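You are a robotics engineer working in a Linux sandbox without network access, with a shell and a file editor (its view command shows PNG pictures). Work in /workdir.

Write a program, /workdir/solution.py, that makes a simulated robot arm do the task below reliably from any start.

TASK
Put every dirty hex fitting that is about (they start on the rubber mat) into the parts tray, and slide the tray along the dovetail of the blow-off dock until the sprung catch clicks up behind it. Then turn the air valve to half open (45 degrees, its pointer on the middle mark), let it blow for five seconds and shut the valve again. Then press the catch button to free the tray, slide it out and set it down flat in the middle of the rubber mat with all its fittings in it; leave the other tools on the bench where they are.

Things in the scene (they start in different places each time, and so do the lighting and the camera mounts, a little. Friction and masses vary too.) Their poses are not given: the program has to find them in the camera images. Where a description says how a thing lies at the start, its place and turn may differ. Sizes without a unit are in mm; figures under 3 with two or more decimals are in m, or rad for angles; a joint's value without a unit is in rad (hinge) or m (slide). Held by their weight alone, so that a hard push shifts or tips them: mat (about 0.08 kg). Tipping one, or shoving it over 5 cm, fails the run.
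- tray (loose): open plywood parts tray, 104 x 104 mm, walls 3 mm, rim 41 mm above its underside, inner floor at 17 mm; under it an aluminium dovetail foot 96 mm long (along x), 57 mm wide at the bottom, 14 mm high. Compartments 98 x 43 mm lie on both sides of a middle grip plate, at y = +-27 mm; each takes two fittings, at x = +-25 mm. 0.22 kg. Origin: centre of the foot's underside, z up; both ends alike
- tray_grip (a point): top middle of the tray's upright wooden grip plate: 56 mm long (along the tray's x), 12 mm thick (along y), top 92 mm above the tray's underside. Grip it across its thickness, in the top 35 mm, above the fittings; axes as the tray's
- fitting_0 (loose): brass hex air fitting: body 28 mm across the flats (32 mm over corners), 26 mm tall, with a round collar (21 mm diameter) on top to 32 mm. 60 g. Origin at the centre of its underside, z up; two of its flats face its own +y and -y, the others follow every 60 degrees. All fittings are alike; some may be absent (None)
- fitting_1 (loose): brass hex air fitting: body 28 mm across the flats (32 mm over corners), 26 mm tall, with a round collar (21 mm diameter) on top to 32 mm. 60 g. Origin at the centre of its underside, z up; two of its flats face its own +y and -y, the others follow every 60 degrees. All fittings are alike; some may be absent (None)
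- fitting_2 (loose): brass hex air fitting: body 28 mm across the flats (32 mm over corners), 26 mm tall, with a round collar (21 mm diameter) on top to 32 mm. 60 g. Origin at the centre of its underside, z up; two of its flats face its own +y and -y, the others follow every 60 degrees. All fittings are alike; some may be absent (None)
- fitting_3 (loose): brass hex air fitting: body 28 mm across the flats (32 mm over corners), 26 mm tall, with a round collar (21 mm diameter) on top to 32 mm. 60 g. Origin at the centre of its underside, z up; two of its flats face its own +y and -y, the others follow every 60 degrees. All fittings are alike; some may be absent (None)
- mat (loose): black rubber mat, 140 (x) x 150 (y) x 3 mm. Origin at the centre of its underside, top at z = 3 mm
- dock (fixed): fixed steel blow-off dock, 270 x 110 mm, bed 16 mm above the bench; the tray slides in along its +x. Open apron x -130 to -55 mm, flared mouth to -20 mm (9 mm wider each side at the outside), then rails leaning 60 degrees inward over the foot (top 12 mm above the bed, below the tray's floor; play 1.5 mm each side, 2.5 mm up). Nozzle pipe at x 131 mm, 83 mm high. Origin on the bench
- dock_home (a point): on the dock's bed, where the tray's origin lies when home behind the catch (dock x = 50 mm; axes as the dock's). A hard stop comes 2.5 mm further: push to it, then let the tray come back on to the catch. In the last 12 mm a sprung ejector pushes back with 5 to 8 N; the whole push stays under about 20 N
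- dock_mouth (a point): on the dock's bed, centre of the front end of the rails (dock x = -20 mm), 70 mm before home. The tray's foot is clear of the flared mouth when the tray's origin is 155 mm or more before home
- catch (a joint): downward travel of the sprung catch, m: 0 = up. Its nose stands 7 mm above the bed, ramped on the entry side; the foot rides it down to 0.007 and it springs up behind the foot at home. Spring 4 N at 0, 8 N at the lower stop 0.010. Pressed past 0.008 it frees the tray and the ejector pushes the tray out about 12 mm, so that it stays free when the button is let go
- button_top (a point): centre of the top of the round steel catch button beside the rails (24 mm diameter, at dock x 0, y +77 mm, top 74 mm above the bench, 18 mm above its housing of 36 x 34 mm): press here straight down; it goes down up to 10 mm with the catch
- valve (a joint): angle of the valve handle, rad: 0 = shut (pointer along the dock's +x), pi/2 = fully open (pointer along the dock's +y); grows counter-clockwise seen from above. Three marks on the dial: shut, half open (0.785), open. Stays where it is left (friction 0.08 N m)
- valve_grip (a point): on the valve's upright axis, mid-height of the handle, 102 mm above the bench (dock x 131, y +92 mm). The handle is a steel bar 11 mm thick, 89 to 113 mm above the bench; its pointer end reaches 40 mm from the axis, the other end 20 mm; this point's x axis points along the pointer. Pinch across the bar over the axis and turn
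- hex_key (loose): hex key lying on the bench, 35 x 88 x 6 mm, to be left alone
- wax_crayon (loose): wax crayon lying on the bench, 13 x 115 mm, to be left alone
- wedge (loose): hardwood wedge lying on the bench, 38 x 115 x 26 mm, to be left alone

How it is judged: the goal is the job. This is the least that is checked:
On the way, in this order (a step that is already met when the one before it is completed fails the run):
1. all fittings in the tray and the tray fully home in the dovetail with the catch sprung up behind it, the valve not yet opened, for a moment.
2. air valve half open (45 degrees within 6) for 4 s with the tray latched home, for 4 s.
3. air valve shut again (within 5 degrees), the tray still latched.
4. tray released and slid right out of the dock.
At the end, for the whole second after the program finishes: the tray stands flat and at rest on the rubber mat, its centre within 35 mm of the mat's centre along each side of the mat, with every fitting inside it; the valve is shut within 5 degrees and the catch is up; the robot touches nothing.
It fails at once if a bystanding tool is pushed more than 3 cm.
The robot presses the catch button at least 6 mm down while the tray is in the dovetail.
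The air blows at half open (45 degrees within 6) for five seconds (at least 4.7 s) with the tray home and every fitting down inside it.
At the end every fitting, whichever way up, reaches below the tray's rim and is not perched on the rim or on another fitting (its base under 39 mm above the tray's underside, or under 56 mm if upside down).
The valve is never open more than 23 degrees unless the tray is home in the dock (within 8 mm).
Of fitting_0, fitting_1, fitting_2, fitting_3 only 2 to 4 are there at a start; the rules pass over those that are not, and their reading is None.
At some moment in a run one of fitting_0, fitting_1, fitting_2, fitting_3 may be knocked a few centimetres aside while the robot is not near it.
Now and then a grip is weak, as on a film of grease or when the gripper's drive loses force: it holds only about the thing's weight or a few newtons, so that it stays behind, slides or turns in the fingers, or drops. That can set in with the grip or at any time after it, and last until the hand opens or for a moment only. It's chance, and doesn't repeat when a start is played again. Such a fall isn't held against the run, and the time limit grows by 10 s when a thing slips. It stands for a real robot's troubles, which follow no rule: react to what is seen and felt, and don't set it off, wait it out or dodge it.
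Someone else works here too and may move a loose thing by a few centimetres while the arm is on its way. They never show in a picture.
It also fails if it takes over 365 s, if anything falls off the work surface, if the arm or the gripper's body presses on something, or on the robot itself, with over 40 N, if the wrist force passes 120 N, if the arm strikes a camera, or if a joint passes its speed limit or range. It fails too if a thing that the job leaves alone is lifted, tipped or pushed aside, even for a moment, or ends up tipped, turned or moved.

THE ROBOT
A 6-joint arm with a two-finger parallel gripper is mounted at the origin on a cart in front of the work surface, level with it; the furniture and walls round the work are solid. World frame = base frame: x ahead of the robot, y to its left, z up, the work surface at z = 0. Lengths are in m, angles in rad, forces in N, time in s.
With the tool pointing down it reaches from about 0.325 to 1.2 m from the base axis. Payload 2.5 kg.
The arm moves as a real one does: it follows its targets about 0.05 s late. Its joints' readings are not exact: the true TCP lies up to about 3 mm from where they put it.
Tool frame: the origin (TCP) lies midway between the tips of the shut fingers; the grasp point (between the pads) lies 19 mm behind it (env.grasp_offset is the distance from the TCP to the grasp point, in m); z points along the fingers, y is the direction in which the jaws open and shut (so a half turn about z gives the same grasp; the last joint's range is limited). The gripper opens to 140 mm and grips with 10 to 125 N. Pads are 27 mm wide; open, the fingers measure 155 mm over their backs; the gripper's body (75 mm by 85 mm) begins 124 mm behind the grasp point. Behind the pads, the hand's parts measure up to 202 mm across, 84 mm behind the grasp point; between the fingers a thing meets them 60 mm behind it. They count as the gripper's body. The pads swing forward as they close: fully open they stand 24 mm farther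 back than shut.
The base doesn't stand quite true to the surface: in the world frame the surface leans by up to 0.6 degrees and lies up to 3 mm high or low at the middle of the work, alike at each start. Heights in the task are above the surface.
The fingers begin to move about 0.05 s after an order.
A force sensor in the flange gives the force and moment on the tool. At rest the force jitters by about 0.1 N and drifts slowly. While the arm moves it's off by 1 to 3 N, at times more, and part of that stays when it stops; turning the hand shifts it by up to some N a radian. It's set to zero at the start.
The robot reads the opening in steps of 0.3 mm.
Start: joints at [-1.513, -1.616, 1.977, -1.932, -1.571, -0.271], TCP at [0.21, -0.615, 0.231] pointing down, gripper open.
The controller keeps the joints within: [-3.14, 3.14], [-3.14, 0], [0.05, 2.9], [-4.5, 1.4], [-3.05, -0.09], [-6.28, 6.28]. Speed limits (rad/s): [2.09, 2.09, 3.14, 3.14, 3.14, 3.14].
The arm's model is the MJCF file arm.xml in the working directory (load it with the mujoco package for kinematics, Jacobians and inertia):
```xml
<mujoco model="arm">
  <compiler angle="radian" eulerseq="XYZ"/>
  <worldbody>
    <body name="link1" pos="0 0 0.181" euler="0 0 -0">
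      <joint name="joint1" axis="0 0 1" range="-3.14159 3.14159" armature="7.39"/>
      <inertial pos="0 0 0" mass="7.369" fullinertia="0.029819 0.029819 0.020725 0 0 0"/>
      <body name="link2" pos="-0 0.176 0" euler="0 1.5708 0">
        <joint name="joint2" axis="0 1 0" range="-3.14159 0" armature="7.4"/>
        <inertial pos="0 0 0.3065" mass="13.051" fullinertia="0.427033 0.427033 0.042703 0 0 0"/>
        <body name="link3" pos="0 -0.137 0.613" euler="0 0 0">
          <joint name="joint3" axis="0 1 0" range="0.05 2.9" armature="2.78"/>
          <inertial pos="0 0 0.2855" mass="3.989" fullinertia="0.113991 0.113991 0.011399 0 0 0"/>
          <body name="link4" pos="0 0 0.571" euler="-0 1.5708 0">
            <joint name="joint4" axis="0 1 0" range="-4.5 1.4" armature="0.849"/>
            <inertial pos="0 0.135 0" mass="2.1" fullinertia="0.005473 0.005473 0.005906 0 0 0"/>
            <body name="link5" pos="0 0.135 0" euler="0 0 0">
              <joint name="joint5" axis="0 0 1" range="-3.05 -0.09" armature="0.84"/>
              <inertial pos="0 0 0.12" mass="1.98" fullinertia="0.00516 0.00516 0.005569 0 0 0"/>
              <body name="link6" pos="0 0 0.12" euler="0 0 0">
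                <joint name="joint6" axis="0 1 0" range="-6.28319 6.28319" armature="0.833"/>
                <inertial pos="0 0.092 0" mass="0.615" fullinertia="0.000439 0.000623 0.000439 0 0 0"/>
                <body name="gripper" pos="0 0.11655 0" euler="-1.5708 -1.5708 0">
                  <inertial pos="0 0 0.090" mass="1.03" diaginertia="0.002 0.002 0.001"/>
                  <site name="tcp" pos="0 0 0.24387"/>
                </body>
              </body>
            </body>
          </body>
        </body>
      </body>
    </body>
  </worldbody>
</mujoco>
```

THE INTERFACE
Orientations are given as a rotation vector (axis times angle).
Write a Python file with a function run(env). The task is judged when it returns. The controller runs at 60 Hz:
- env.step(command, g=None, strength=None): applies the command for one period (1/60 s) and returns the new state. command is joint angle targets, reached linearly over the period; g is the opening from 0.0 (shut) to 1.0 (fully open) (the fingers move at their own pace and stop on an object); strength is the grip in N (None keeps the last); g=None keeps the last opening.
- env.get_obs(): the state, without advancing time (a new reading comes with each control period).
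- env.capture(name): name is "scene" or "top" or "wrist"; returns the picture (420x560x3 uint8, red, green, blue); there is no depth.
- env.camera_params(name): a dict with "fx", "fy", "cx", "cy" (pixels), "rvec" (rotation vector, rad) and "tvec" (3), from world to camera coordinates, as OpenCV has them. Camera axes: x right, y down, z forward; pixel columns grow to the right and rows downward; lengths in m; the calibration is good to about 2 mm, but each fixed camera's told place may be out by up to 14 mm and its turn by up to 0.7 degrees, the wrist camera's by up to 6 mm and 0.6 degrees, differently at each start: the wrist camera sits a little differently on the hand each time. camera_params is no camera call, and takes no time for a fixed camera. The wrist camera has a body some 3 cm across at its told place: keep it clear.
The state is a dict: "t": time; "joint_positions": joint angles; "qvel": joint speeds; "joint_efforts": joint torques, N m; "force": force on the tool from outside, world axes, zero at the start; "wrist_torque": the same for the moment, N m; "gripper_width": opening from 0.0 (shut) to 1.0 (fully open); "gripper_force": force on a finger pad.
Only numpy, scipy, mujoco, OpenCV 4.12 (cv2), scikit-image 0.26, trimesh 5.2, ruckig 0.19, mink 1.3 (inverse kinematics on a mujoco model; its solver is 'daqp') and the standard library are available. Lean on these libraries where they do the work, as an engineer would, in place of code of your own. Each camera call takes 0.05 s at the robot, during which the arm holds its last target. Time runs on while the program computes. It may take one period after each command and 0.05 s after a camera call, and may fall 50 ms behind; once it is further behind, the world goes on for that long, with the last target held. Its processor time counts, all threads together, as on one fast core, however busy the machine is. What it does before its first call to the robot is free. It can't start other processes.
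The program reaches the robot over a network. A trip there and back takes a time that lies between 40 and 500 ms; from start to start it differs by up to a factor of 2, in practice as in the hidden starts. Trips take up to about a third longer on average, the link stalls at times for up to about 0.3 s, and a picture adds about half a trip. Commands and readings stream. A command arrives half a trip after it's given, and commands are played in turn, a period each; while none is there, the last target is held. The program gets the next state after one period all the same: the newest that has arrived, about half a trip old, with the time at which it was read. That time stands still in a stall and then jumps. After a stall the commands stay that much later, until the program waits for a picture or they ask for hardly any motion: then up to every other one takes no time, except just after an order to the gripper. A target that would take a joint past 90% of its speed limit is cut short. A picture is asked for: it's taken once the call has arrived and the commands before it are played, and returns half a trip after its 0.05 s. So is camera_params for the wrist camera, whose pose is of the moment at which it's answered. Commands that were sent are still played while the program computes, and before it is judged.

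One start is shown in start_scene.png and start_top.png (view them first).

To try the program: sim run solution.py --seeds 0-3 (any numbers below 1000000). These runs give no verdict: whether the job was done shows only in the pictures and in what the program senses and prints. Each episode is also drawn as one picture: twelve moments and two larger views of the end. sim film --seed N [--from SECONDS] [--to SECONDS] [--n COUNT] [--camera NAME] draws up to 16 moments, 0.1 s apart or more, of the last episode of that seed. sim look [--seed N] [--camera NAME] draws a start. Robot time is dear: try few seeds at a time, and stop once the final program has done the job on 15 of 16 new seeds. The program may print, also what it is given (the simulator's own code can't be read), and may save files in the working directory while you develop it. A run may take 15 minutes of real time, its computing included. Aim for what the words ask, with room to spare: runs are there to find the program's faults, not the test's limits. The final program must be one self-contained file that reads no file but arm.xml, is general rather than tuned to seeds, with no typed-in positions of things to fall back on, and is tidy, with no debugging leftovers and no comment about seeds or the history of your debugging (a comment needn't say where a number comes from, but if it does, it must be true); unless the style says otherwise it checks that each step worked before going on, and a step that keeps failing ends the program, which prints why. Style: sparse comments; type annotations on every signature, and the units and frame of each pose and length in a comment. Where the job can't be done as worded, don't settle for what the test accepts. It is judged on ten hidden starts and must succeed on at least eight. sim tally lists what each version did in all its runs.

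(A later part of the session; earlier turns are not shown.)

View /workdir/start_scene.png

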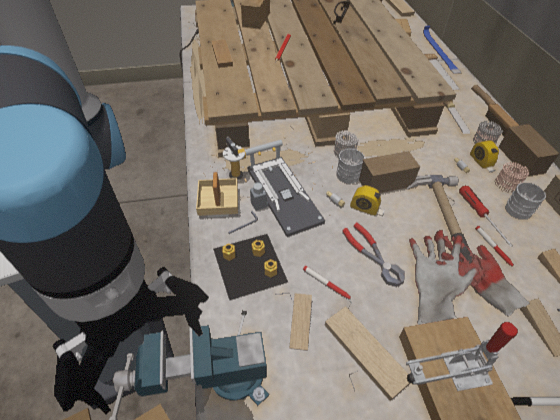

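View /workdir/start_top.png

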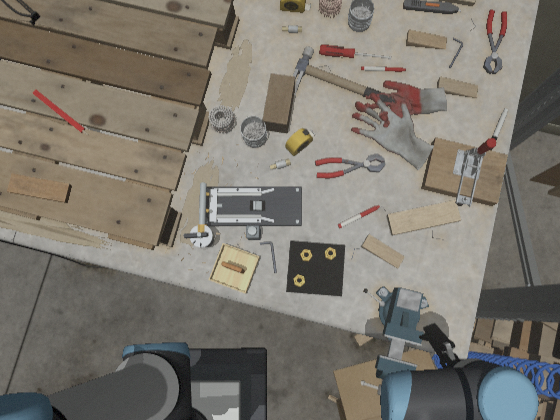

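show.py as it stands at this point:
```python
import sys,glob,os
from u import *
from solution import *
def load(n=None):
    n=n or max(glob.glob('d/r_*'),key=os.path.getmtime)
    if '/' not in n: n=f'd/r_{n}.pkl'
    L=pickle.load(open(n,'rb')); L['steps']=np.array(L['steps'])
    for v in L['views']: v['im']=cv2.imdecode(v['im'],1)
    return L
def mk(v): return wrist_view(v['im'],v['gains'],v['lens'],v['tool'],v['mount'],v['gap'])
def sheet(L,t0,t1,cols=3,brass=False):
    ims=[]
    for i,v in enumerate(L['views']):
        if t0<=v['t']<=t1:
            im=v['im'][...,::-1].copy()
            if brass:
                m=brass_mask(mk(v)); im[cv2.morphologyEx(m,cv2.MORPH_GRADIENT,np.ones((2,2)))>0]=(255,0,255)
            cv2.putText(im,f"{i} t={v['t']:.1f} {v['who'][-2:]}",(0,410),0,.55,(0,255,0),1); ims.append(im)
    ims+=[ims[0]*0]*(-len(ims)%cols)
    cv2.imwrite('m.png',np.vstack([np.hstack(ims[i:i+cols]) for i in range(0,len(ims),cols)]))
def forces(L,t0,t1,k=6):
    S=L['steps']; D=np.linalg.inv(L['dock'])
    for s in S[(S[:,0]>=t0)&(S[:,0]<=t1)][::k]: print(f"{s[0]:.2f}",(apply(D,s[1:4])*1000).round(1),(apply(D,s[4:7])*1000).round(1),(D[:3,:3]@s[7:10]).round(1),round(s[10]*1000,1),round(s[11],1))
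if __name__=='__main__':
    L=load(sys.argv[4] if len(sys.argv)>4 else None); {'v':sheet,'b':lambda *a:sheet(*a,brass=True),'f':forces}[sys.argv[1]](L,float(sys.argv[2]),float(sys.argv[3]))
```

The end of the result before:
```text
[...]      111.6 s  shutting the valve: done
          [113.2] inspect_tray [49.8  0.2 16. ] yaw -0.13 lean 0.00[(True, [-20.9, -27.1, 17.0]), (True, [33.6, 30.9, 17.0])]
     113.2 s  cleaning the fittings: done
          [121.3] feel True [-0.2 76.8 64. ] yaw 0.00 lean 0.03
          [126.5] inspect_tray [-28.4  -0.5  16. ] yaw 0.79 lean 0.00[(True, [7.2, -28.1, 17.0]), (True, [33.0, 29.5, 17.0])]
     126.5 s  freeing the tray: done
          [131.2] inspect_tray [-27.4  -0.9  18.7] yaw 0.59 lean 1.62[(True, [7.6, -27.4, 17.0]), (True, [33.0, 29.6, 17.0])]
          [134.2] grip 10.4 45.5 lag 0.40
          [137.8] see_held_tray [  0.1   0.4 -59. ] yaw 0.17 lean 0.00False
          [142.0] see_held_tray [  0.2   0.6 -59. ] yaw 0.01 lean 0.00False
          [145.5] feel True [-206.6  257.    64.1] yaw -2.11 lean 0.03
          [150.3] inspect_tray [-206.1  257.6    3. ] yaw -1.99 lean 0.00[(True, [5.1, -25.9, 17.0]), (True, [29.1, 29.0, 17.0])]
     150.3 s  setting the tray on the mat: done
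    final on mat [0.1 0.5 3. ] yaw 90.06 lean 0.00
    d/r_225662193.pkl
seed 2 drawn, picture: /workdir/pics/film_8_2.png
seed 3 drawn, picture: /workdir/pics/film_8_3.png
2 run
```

```bash
cd /workdir; python show.py f 56.5 58.6 225774931; echo; python show.py f 124 126.8 225774931; python - <<'E'
from show import *
L=load('225662193');S=L['steps']
d=np.linalg.norm(S[30:,7:10]-S[:-30,7:10],axis=1);print(np.unique(S[30:,0][d>12].round()))
forces(L,28.5,31,8);print();forces(L,58.8,61,8);print();forces(L,89,93.5,12)
E
```

View /workdir/pics/film_8_3.png

```text
56.50 [ 38.4 201.5  59. ] [ 38.4 201.5  64.5] [ 1.1  1.9 -0.4] 40.1 0.0
56.98 [ 38.4 201.5  59. ] [ 38.3 201.3  59.2] [0.5 1.6 1.8] 10.4 44.3
57.10 [ 38.4 201.5  59. ] [ 38.3 201.3  59.2] [0.6 1.7 2.1] 10.4 44.6
57.19 [ 38.4 201.5  59.7] [ 38.4 201.4  59.1] [ 0.3  1.5 -0.3] 11.8 6.5
57.30 [ 38.4 201.5  62.5] [ 38.4 201.4  59.1] [0.2 1.7 0.2] 11.8 5.4
57.40 [ 38.4 201.5  67.5] [ 38.4 201.4  59.1] [ 0.5  1.5 -0.3] 11.8 5.3
57.50 [ 38.4 201.5  73.5] [ 38.5 201.5  60. ] [ 1.1  1.8 -0.3] 11.8 5.2
57.60 [ 38.4 201.5  79.5] [ 38.5 201.6  63. ] [ 1.3  1.5 -1.2] 11.8 4.8
57.65 [ 38.4 201.5  85.5] [ 38.5 201.6  65.5] [ 0.8  2.1 -0.8] 11.8 4.5
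57.79 [ 38.4 201.5  91.5] [ 38.4 201.5  73.9] [ 0.6  2.5 -0.3] 11.8 4.4
57.88 [ 38.4 201.5  97.5] [ 38.4 201.5  78.9] [ 0.4  2.9 -0.4] 11.8 5.2
58.00 [ 38.4 201.5 103.5] [ 38.4 201.4  85.7] [ 0.3  2.4 -1.6] 11.8 5.2
58.02 [ 38.4 201.5 109.2] [ 38.4 201.5  86.7] [ 0.7  2.2 -1.6] 11.5 5.2
58.18 [ 38.4 201.5 111.5] [ 38.4 201.5  95.9] [ 0.7  2.1 -0.9] 0.0 0.0
58.29 [ 38.4 201.5 111.5] [ 38.4 201.4 100.7] [ 0.8  2.4 -1.3] 0.0 0.0

124.07 [ 4.2 -0.2 79.2] [ 4.2 -0.2 79.3] [1.6 2.5 2.3] 10.4 45.5
124.12 [ 4.2 -0.2 79.2] [ 4.3 -0.2 79.3] [1.3 2.2 2.1] 10.4 45.5
124.27 [ 4.2 -0.2 79.2] [ 4.2 -0.2 79.3] [1.4 2.7 1.9] 10.4 45.6
124.39 [ 4.2 -0.  79.2] [ 4.3 -0.1 79.2] [1.2 2.2 0.8] 11.8 9.8
124.49 [ 4.2  0.3 79.2] [ 4.3 -0.1 79.2] [1.2 2.2 1. ] 11.8 9.7
124.59 [ 4.2  0.4 79.2] [ 4.2 -0.1 79.2] [0.9 2.  0.8] 11.8 9.7
124.67 [ 4.2  0.4 79.2] [ 4.2 -0.  79.2] [0.9 1.9 0.6] 11.8 9.7
124.75 [ 3.6  0.4 79.2] [ 4.2  0.1 79.2] [0.9 2.  0.5] 11.8 9.7
124.88 [ 1.4  0.4 79.2] [ 4.2  0.3 79.2] [0.9 1.8 0.5] 11.8 9.6
125.00 [-2.1  0.4 79.2] [ 4.2  0.3 79.2] [0.8 1.8 0.6] 11.8 9.7
125.05 [-6.1  0.4 79.2] [ 4.   0.3 79.2] [1.3 2.1 0.6] 11.8 9.7
125.05 [-10.1   0.4  79.2] [ 4.   0.3 79.2] [1.3 2.1 0.6] 11.8 9.7
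125.28 [-14.1   0.4  79.2] [-0.2  0.4 79.2] [1.5 1.5 0.1] 11.8 9.7
125.39 [-18.1   0.4  79.2] [-1.3  0.4 79.2] [ 2.9  1.9 -0.4] 11.8 9.6
125.48 [-22.1   0.4  79.2] [-4.9  0.4 79.2] [2.8 2.4 0.5] 11.8 9.7
125.58 [-26.1   0.4  79.2] [-8.6  0.3 79.2] [ 2.6  2.3 -0.6] 11.8 9.7
125.67 [-30.1   0.4  79.2] [-12.6   0.3  79.2] [ 2.6  1.6 -0.9] 11.8 9.7
125.78 [-34.1   0.4  79.2] [-17.    0.3  79.2] [ 2.7  0.8 -0.6] 11.8 9.5
125.86 [-38.1   0.4  79.2] [-20.    0.3  79.2] [ 2.   1.3 -0.7] 11.8 9.3
125.94 [-42.1   0.4  79.2] [-23.3   0.3  79.2] [ 2.2  1.7 -0.4] 11.8 9.0
126.08 [-46.1   0.4  79.2] [-29.    0.3  79.2] [ 2.1  1.2 -0.2] 11.8 8.5
126.21 [-50.1   0.4  79.2] [-34.    0.3  79.2] [1.9 1.7 0.5] 11.8 7.6
126.28 [-54.1   0.4  79.2] [-37.    0.4  79.2] [ 2.   1.2 -0.8] 11.5 9.2
126.39 [-58.1   0.4  79.2] [-41.3   0.3  79.2] [ 1.   1.8 -1.5] 4.4 0.0
126.45 [-58.1   0.4  79.2] [-43.7   0.4  79.2] [ 1.8  1.7 -0.7] 0.0 0.0
126.58 [-58.1   0.4  79.2] [-48.7   0.4  79.2] [ 2.   1.  -0.1] 0.0 0.0
[ 30. 101. 110. 121. 122. 145. 146.]
28.50 [ 80.7 240.2  55.5] [ 80.8 240.3  62.4] [ 0.6  0.9 -1.6] 25.9 32.2
28.58 [ 80.7 240.2  52.7] [ 80.9 240.5  57.5] [ 0.1  1.1 -1.9] 25.9 32.2
28.70 [ 80.7 240.2  47.7] [ 80.8 240.4  55.8] [ 0.4  1.2 -0.8] 25.9 32.2
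28.91 [ 80.7 240.2  42.3] [ 80.7 240.2  54. ] [ 0.4  1.  -0.5] 25.9 32.2
29.05 [ 80.7 240.2  37. ] [ 80.7 240.2  49.4] [ 0.1  1.2 -0.6] 25.9 32.2
29.18 [ 80.7 240.2  31.7] [ 80.7 240.3  44.3] [ 0.4  1.5 -0.8] 25.9 32.2
29.29 [ 80.7 240.2  27.9] [ 80.7 240.2  40. ] [-0.   1.6 -0.1] 25.9 32.2
29.45 [ 80.7 240.2  26.7] [ 80.8 240.3  34.4] [0.3 0.7 0.5] 25.9 32.2
29.54 [ 80.7 240.2  26.7] [ 80.7 240.2  31.2] [-0.   1.5 -0.5] 25.9 32.2
30.01 [ 80.7 240.2  26.7] [ 80.7 240.2  26.8] [-0.4  0.8  0.1] 31.0 0.1
30.17 [ 80.7 240.2  26.8] [ 80.7 240.2  26.7] [-0.1  0.7  0.3] 31.0 0.1
30.27 [ 80.7 240.2  32.7] [ 80.7 240.2  26.7] [-0.4  0.7  0.2] 31.0 0.1
30.43 [ 80.6 240.3  52. ] [ 80.7 240.2  26.7] [-0.3  0.6  0.1] 31.0 0.1
30.54 [ 80.5 240.4  78.4] [ 80.7 240.3  26.9] [-0.5  0.6 -0.8] 31.0 0.1
30.67 [ 80.3 240.5 104.3] [ 80.9 240.5  32.4] [-0.5  0.8 -1.5] 31.0 0.1
30.84 [ 80.3 240.6 121.1] [ 80.7 240.6  59.5] [ 0.3  0.7 -0.4] 31.0 0.0
30.96 [ 80.2 240.6 125. ] [ 80.1 240.   81.3] [-0.6 -0.5  0.9] 31.0 0.0

58.99 [ 60.  211.7  59. ] [ 59.9 211.5  59.1] [-1.3  2.2  1.5] 10.4 44.7
59.12 [ 60.  211.7  59. ] [ 59.9 211.6  59.1] [-1.5  2.2  1.7] 10.4 44.7
59.23 [ 60.  211.7  60.4] [ 59.9 211.5  59.1] [-1.5  2.2  1.7] 10.4 44.7
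59.39 [ 60.  211.7  65.7] [ 59.9 211.6  59.1] [-1.6  1.5 -0.3] 11.1 22.1
59.45 [ 60.  211.7  73.5] [ 60.  211.6  59.1] [-1.9  1.4 -0.5] 11.1 20.8
59.67 [ 60.  211.7  81.5] [ 60.2 211.8  60.8] [-0.9  1.3 -2.5] 11.1 19.7
59.79 [ 60.  211.7  89.5] [ 60.3 212.   65.7] [-0.9  1.6 -5.3] 10.1 50.6
59.88 [ 60.  211.7  97.5] [ 60.3 211.9  71.1] [-0.2  1.5 -4.6] 10.1 50.6
60.04 [ 60.  211.7 105.5] [ 60.2 211.9  80.7] [-1.5  2.2 -4.7] 10.1 50.6
60.18 [ 60.  211.7 112.1] [ 60.3 211.9  89.2] [-1.1  1.1 -4.3] 10.1 50.6
60.29 [ 60.  211.7 114.8] [ 60.3 211.9  95.7] [-0.7  2.2 -5. ] 10.1 50.6
60.48 [ 59.9 211.6 115. ] [ 60.2 211.9 107.1] [-0.5  2.2 -4.8] 10.1 50.6
60.60 [ 55.5 211.3 115. ] [ 60.2 211.8 112.5] [-0.6  1.2 -4.3] 10.1 50.6
60.73 [ 41.1 210.4 115. ] [ 60.2 211.8 114.7] [-0.9  1.3 -4.4] 10.1 50.6
60.87 [ 21.4 209.1 115. ] [ 59.  211.8 114.7] [-0.   1.6 -4.4] 10.1 50.6
60.98 [  1.4 207.7 115. ] [ 51.7 211.3 114.7] [ 0.9  1.3 -4.1] 10.1 50.6

89.00 [50.4 -0.2 75.9] [46.8 -0.4 76.4] [-9.4  3.   1.7] 8.4 108.0
89.15 [50.4 -0.2 75.9] [48.2 -0.4 76.4] [-9.9  3.4  1.5] 8.4 108.0
89.62 [50.4 -0.2 75.9] [49.4 -0.4 76.4] [-9.9  3.4  1.9] 8.4 108.0
89.86 [50.8 -0.2 75.9] [49.3 -0.4 76.4] [-10.3   3.6   1.4] 8.4 108.0
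90.06 [51.3 -0.2 75.9] [49.5 -0.4 76.4] [-10.    3.5   1.4] 8.4 107.9
90.28 [51.8 -0.2 75.9] [49.9 -0.4 76.4] [-10.3   3.7   1.4] 8.4 108.0
90.47 [52.3 -0.2 75.9] [50.4 -0.4 76.4] [-10.5   3.6   1.9] 8.4 108.0
90.67 [52.8 -0.2 75.9] [50.8 -0.4 76.4] [-10.6   3.6   1.7] 8.4 107.9
90.86 [53.3 -0.2 75.9] [51.3 -0.4 76.4] [-11.    3.4   1.9] 8.4 107.9
91.05 [53.8 -0.2 75.9] [52.1 -0.3 76.1] [-9.8  1.5 -2.4] 8.4 107.6
91.28 [54.3 -0.2 75.9] [52.6 -0.3 76.2] [-10.2   1.6  -2.1] 8.4 107.7
91.45 [54.8 -0.2 75.9] [53.1 -0.3 76.1] [-10.2   2.   -2.1] 8.4 107.7
91.47 [55.3 -0.2 75.9] [53.1 -0.4 76.2] [-10.4   1.8  -2.2] 8.4 107.7
91.88 [55.8 -0.2 75.9] [53.7 -0.3 76.2] [-10.9   1.8  -2.7] 8.4 107.7
92.07 [56.3 -0.2 75.9] [54.2 -0.3 76.2] [-15.1   2.5  -3. ] 8.4 107.6
92.26 [56.8 -0.2 75.9] [54.4 -0.3 76.3] [-17.1   2.6  -3.4] 8.4 107.5
92.44 [56.4 -0.2 76. ] [54.7 -0.3 76.4] [-18.9   3.2  -2.9] 8.4 107.6
92.66 [54.7 -0.3 76.3] [54.9 -0.4 76.4] [-20.8   3.4  -3. ] 8.4 107.6
92.73 [54.5 -0.3 76.3] [54.9 -0.3 76.4] [-19.9   3.2  -3.5] 8.4 107.5
93.08 [54.5 -0.3 76.3] [54.2 -0.3 76.3] [-13.1   1.9  -5.4] 8.4 107.3
93.28 [54.3 -0.3 76.3] [53.7 -0.2 76.3] [-10.2   1.5  -5.8] 8.4 107.3
93.48 [53.1 -0.3 76.3] [53.7 -0.2 76.3] [-10.2   1.7  -5.7] 8.4 107.3
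```

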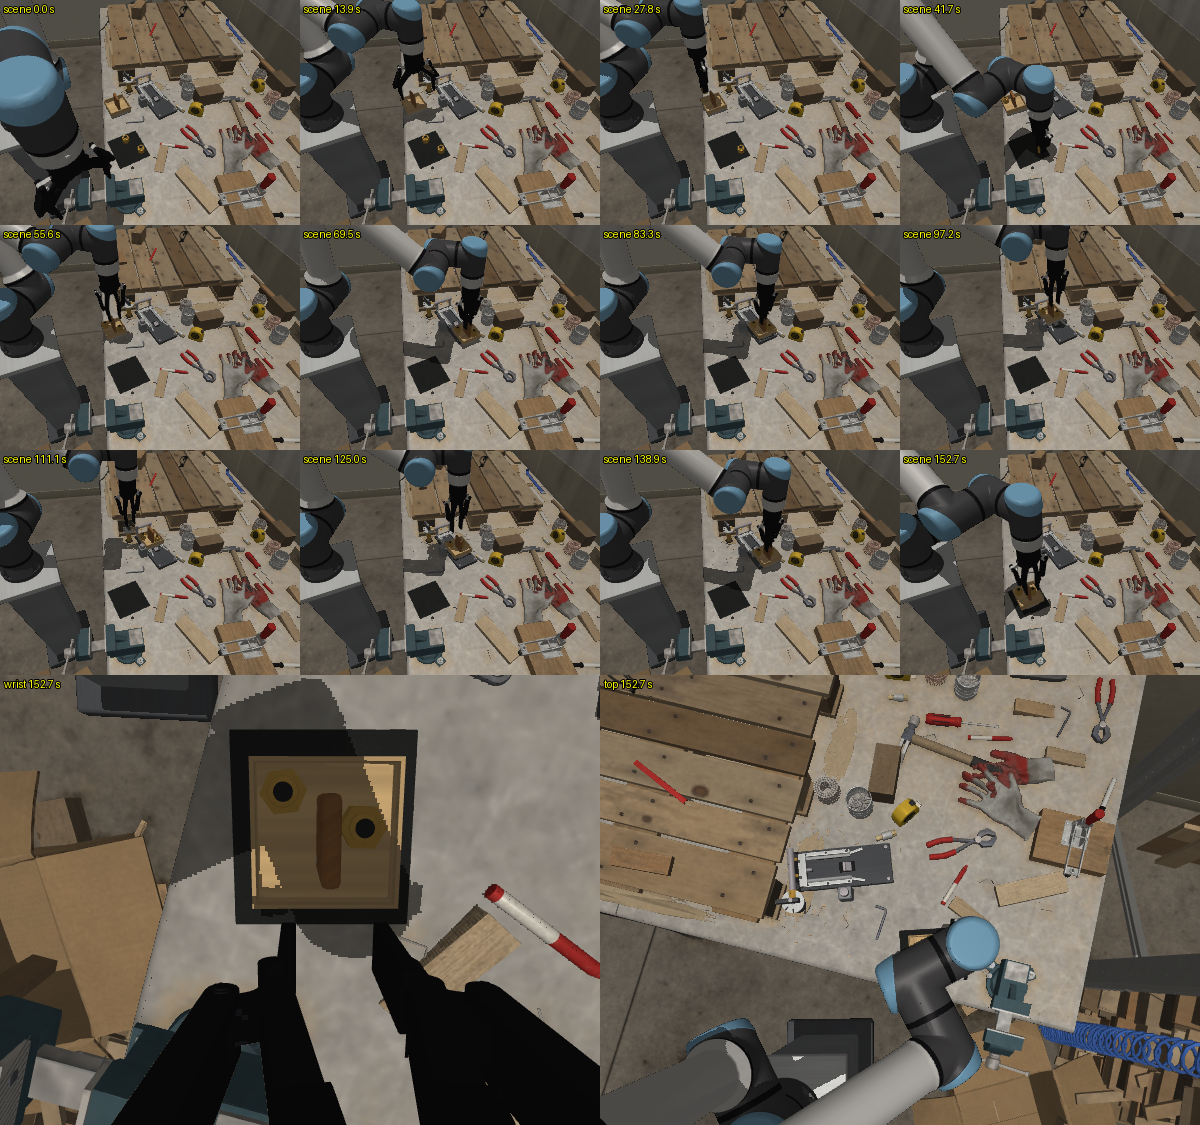

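```bash
cd /workdir; python - <<'E'
from show import *
L=load('225662193');S=L['steps']
forces(L,30.6,31.2,1);print();forces(L,24,27,12);print();forces(L,100.5,102.5,8);print();forces(L,120.6,122,6);print();forces(L,144.6,146,6)
sheet(L,20,36)
E
```

View /workdir/m.png

```text
30.60 [ 80.4 240.5  91.7] [ 80.8 240.3  28.3] [-0.5  1.2 -1.1] 31.0 0.1
30.62 [ 80.4 240.5  95. ] [ 80.8 240.4  29. ] [-0.8  1.2 -1.6] 31.0 0.1
30.63 [ 80.4 240.5  98.2] [ 80.9 240.4  29.9] [-0.7  0.7 -1.4] 31.0 0.1
30.65 [ 80.4 240.5 101.3] [ 80.9 240.5  31.1] [-0.7  0.9 -1.4] 31.0 0.1
30.67 [ 80.3 240.5 104.3] [ 80.9 240.5  32.4] [-0.5  0.8 -1.5] 31.0 0.1
30.68 [ 80.3 240.5 107.1] [ 80.9 240.6  34.1] [-0.   0.7 -2.2] 31.0 0.1
30.70 [ 80.3 240.5 109.7] [ 80.9 240.6  35.9] [ 0.4  0.8 -1.4] 31.0 0.1
30.75 [ 80.3 240.5 112.2] [ 80.9 240.6  42.8] [-0.7  0.6 -1.7] 31.0 0.0
30.77 [ 80.3 240.6 114.4] [ 80.9 240.6  45.5] [-0.8  1.2 -0.9] 31.0 0.0
30.78 [ 80.3 240.6 116.4] [ 80.9 240.6  48.4] [ 0.1  0.5 -0.7] 31.0 0.0
30.80 [ 80.3 240.6 118.2] [ 80.8 240.6  51.4] [ 0.4  1.3 -1. ] 31.0 0.0
30.82 [ 80.3 240.6 119.7] [ 80.8 240.6  54.6] [ 0.6  0.8 -0. ] 31.0 0.0
30.84 [ 80.3 240.6 121.1] [ 80.7 240.6  59.5] [ 0.3  0.7 -0.4] 31.0 0.0
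30.86 [ 80.3 240.6 122.2] [ 80.7 240.6  62.8] [ 0.9  0.5 -0.2] 31.0 0.0
30.88 [ 80.3 240.6 123.1] [ 80.6 240.5  66.2] [-0.3  0.  -0.4] 31.0 0.0
30.89 [ 80.3 240.6 123.7] [ 80.6 240.5  69.6] [-0.7 -0.1 -0.7] 31.0 0.0
30.89 [ 80.3 240.6 124.2] [ 80.6 240.5  69.6] [-0.7 -0.1 -0.7] 31.0 0.0
30.89 [ 80.3 240.6 124.6] [ 80.6 240.5  69.6] [-0.7 -0.1 -0.7] 31.0 0.0
30.89 [ 80.2 240.6 124.8] [ 80.6 240.5  69.6] [-0.7 -0.1 -0.7] 31.0 0.0
30.96 [ 80.2 240.6 124.9] [ 80.1 240.   81.3] [-0.6 -0.5  0.9] 31.0 0.0
30.96 [ 80.2 240.6 125. ] [ 80.1 240.   81.3] [-0.6 -0.5  0.9] 31.0 0.0
30.96 [ 80.2 240.6 125. ] [ 80.1 240.   81.3] [-0.6 -0.5  0.9] 31.0 0.0
30.98 [ 80.2 240.6 125. ] [ 80.1 240.   83.4] [-0.   1.2 -2.2] 31.0 0.0
30.99 [ 80.2 240.6 125. ] [ 80.3 240.3  85.7] [ 0.6  1.1 -2.8] 31.0 0.0
31.01 [ 80.3 240.6 125. ] [ 80.4 240.5  88.4] [ 0.8  1.2 -2.9] 31.0 0.0
31.02 [ 80.3 240.6 125. ] [ 80.5 240.6  91.4] [ 0.7  1.  -1.5] 31.0 0.0
31.04 [ 80.3 240.5 125. ] [ 80.5 240.7  94.5] [-0.6  0.6 -0.4] 31.0 0.0
31.06 [ 80.3 240.5 125. ] [ 80.5 240.6  97.7] [-0.7  0.3 -0. ] 31.0 0.0
31.07 [ 80.4 240.4 125.1] [ 80.4 240.6 100.8] [-0.6 -0.5  0.5] 31.0 0.0
31.08 [ 80.5 240.3 125.1] [ 80.4 240.5 102.4] [-0.6  0.5  0.1] 31.0 0.0
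31.10 [ 80.6 240.2 125.1] [ 80.3 240.5 105.3] [-0.5  0.7  0.2] 31.0 0.0
31.12 [ 80.8 240.  125.2] [ 80.3 240.5 108.2] [-0.3  1.3  0.7] 31.0 0.0
31.13 [ 81.  239.8 125.3] [ 80.2 240.4 110.8] [0.  0.9 1.6] 31.0 0.0
31.15 [ 81.2 239.6 125.3] [ 80.1 240.4 113.3] [-0.4  1.1  1.2] 31.0 0.0
31.17 [ 81.5 239.3 125.4] [ 80.1 240.3 115.4] [-0.4  1.6  1.1] 31.0 0.0
31.18 [ 81.8 239.  125.5] [ 80.1 240.3 117.4] [0.8 1.5 1.1] 31.0 0.0
31.20 [ 82.2 238.7 125.7] [ 80.  240.3 119.1] [1.  1.6 1.3] 31.0 0.0

24.00 [-166.5  250.7   13.2] [-166.6  250.6   12.1] [0.1 1.5 1.8] 26.6 24.7
24.19 [-166.6  250.8   31. ] [-166.7  250.6   12.1] [0.2 1.5 1.7] 26.6 24.7
24.39 [-166.8  250.9   60.7] [-166.3  250.8   13.7] [-0.   1.5 -1.9] 26.6 24.4
24.59 [-166.9  251.    90.5] [-166.3  251.    32.9] [-0.1  1.3 -0.6] 26.6 24.4
24.78 [-167.   251.1  108.5] [-166.7  250.9   61.8] [-0.2  1.4 -0.8] 26.6 24.4
24.97 [-166.7  251.1  109.8] [-166.9  251.    89.2] [ 0.9  1.7 -0.6] 26.6 24.5
25.20 [-150.4  250.3  109.9] [-167.2  250.9  109.4] [-0.   1.7 -0.3] 26.6 24.5
25.40 [-112.   248.6  110.1] [-165.   251.   109.8] [-1.3  1.4 -0.9] 27.0 19.2
25.58 [-72.1 246.9 110.3] [-143.6  250.1  109.9] [-1.   2.5 -0.2] 25.9 32.2
25.73 [-32.1 245.1 110.5] [-114.   248.7  110. ] [ 0.3  2.3 -1.3] 25.9 32.2
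25.96 [  7.8 243.3 110.6] [-69.  246.8 110.2] [-1.7  1.5 -2.9] 25.9 32.2
26.20 [ 47.8 241.5 110.8] [-20.6 244.6 110.5] [ 0.3  0.8 -1.4] 25.9 32.2
26.39 [ 76.9 240.2 111. ] [ 15.9 243.  110.7] [-1.6 -1.  -1.8] 25.9 32.2
26.60 [ 80.7 240.1 111. ] [ 57.1 241.2 110.8] [-0.8  0.5  0. ] 25.9 32.2

100.67 [131.  92.  95.] [130.9  92.4  95.1] [ 0.  13.9 14.1] 9.1 41.1
100.77 [131.  92.  95.] [130.9  92.3  95.2] [ 0.  13.8 13.6] 9.1 41.1
100.94 [131.  92.  95.] [130.9  92.4  95.1] [-0.2 13.9 13.8] 9.1 41.1
101.08 [131.  92.  95.] [130.9  92.4  95.1] [-0.2 13.8 13.8] 9.1 41.1
101.21 [131.  92.  95.] [130.9  92.4  95.1] [-0.  13.9 13.5] 9.1 41.1
101.30 [131.  92.  95.] [130.9  92.4  95.1] [-0.1 13.8 14.2] 9.1 41.1
101.47 [131.  92.  95.] [130.9  92.4  95.1] [-0.4 13.3 14. ] 9.1 41.1
101.58 [131.  92.  95.] [130.9  92.4  95.1] [-0.  14.4 13.5] 9.1 41.1
101.65 [131.  92.  95.] [130.9  92.4  95.1] [-0.1 14.8 15.2] 9.1 41.1
101.86 [131.  92.  95.] [130.9  92.5  95.1] [-0.6 15.5 15.7] 9.1 41.2
101.95 [131.  92.  95.] [130.9  92.5  95.1] [-0.5 15.7 16.3] 9.1 41.2
102.08 [131.  92.  95.] [130.9  92.5  95.1] [-0.4 15.4 15.2] 9.1 41.3

120.60 [ 0.  77.  63.5] [-0.2 76.8 64.4] [0.2 4.3 7.5] -0.0 3.8
120.70 [ 0.  77.  63.4] [-0.2 76.8 64.3] [0.4 4.2 7.6] -0.0 3.8
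120.83 [-0.  77.  63.2] [-0.2 76.8 64.1] [0.6 4.3 7.8] -0.0 3.8
120.92 [-0.  77.  63.1] [-0.2 76.8 64. ] [ 1.   5.4 10. ] -0.0 5.0
121.00 [-0.  77.  63.3] [-0.2 76.8 63.9] [ 1.8  7.2 14. ] -0.0 7.0
121.10 [-0.1 76.9 63.7] [-0.3 76.7 63.9] [ 2.3  8.4 15.8] -0.0 7.9
121.20 [-0.2 76.8 64. ] [-0.3 76.7 63.8] [ 3.1 10.1 18.9] 0.0 9.6
121.30 [-0.2 76.8 64. ] [-0.3 76.7 63.9] [ 3.3  9.2 17.7] 0.0 8.9
121.42 [-0.2 76.8 64. ] [-0.3 76.6 64.1] [0.9 4.7 7.5] 0.0 3.9
121.52 [-0.2 76.8 64. ] [-0.3 76.6 64.3] [0.9 4.6 7.5] 0.0 3.8
121.61 [-0.2 76.8 64. ] [-0.3 76.6 64.4] [1.  4.  7.7] 0.0 3.8
121.71 [-0.2 76.8 64. ] [-0.3 76.6 64.4] [0.7 4.3 7.6] 0.0 3.8
121.81 [-0.2 76.8 64. ] [-0.3 76.6 64.3] [0.7 3.9 7.5] 0.0 3.8
121.91 [-0.2 76.8 64. ] [-0.3 76.6 64.3] [0.8 4.2 7.6] 0.0 3.8
121.97 [-0.2 76.8 64.5] [-0.3 76.6 64.3] [0.7 4.2 7.4] 0.0 3.8

144.60 [-206.9  256.9   64.5] [-206.5  257.1   64.2] [-1.1  1.7 -3.6] 8.1 108.1
144.69 [-206.9  256.9   64.4] [-206.5  257.1   64.2] [-1.3  1.8 -3.4] 8.1 108.1
144.79 [-206.9  256.9   64.3] [-206.5  257.1   64.2] [-1.2  1.6 -3.7] 8.1 108.1
144.88 [-206.9  256.9   64.1] [-206.6  257.1   64.2] [-1.4  1.6 -3.6] 8.1 108.1
145.01 [-206.9  256.9   64. ] [-206.6  257.1   64.2] [-1.   1.6 -3.2] 8.1 108.1
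145.13 [-206.9  256.9   63.8] [-206.6  257.    64.1] [ 0.4  2.7 -0.1] 8.1 108.4
145.18 [-206.8  256.9   63.7] [-206.6  257.    64.1] [1.4 3.  2. ] 8.1 108.5
145.26 [-206.7  257.    63.9] [-206.6  257.    64. ] [4.  4.1 6.5] 8.1 109.0
145.43 [-206.6  257.    64.1] [-206.7  257.    64. ] [ 7.6  5.9 13.4] 8.1 110.0
145.53 [-206.6  257.    64.1] [-206.7  257.    63.9] [ 8.1  6.2 14.5] 8.1 110.2
145.63 [-206.6  257.    64.1] [-206.6  257.    64. ] [2.9 3.4 4.4] 8.1 109.1
```

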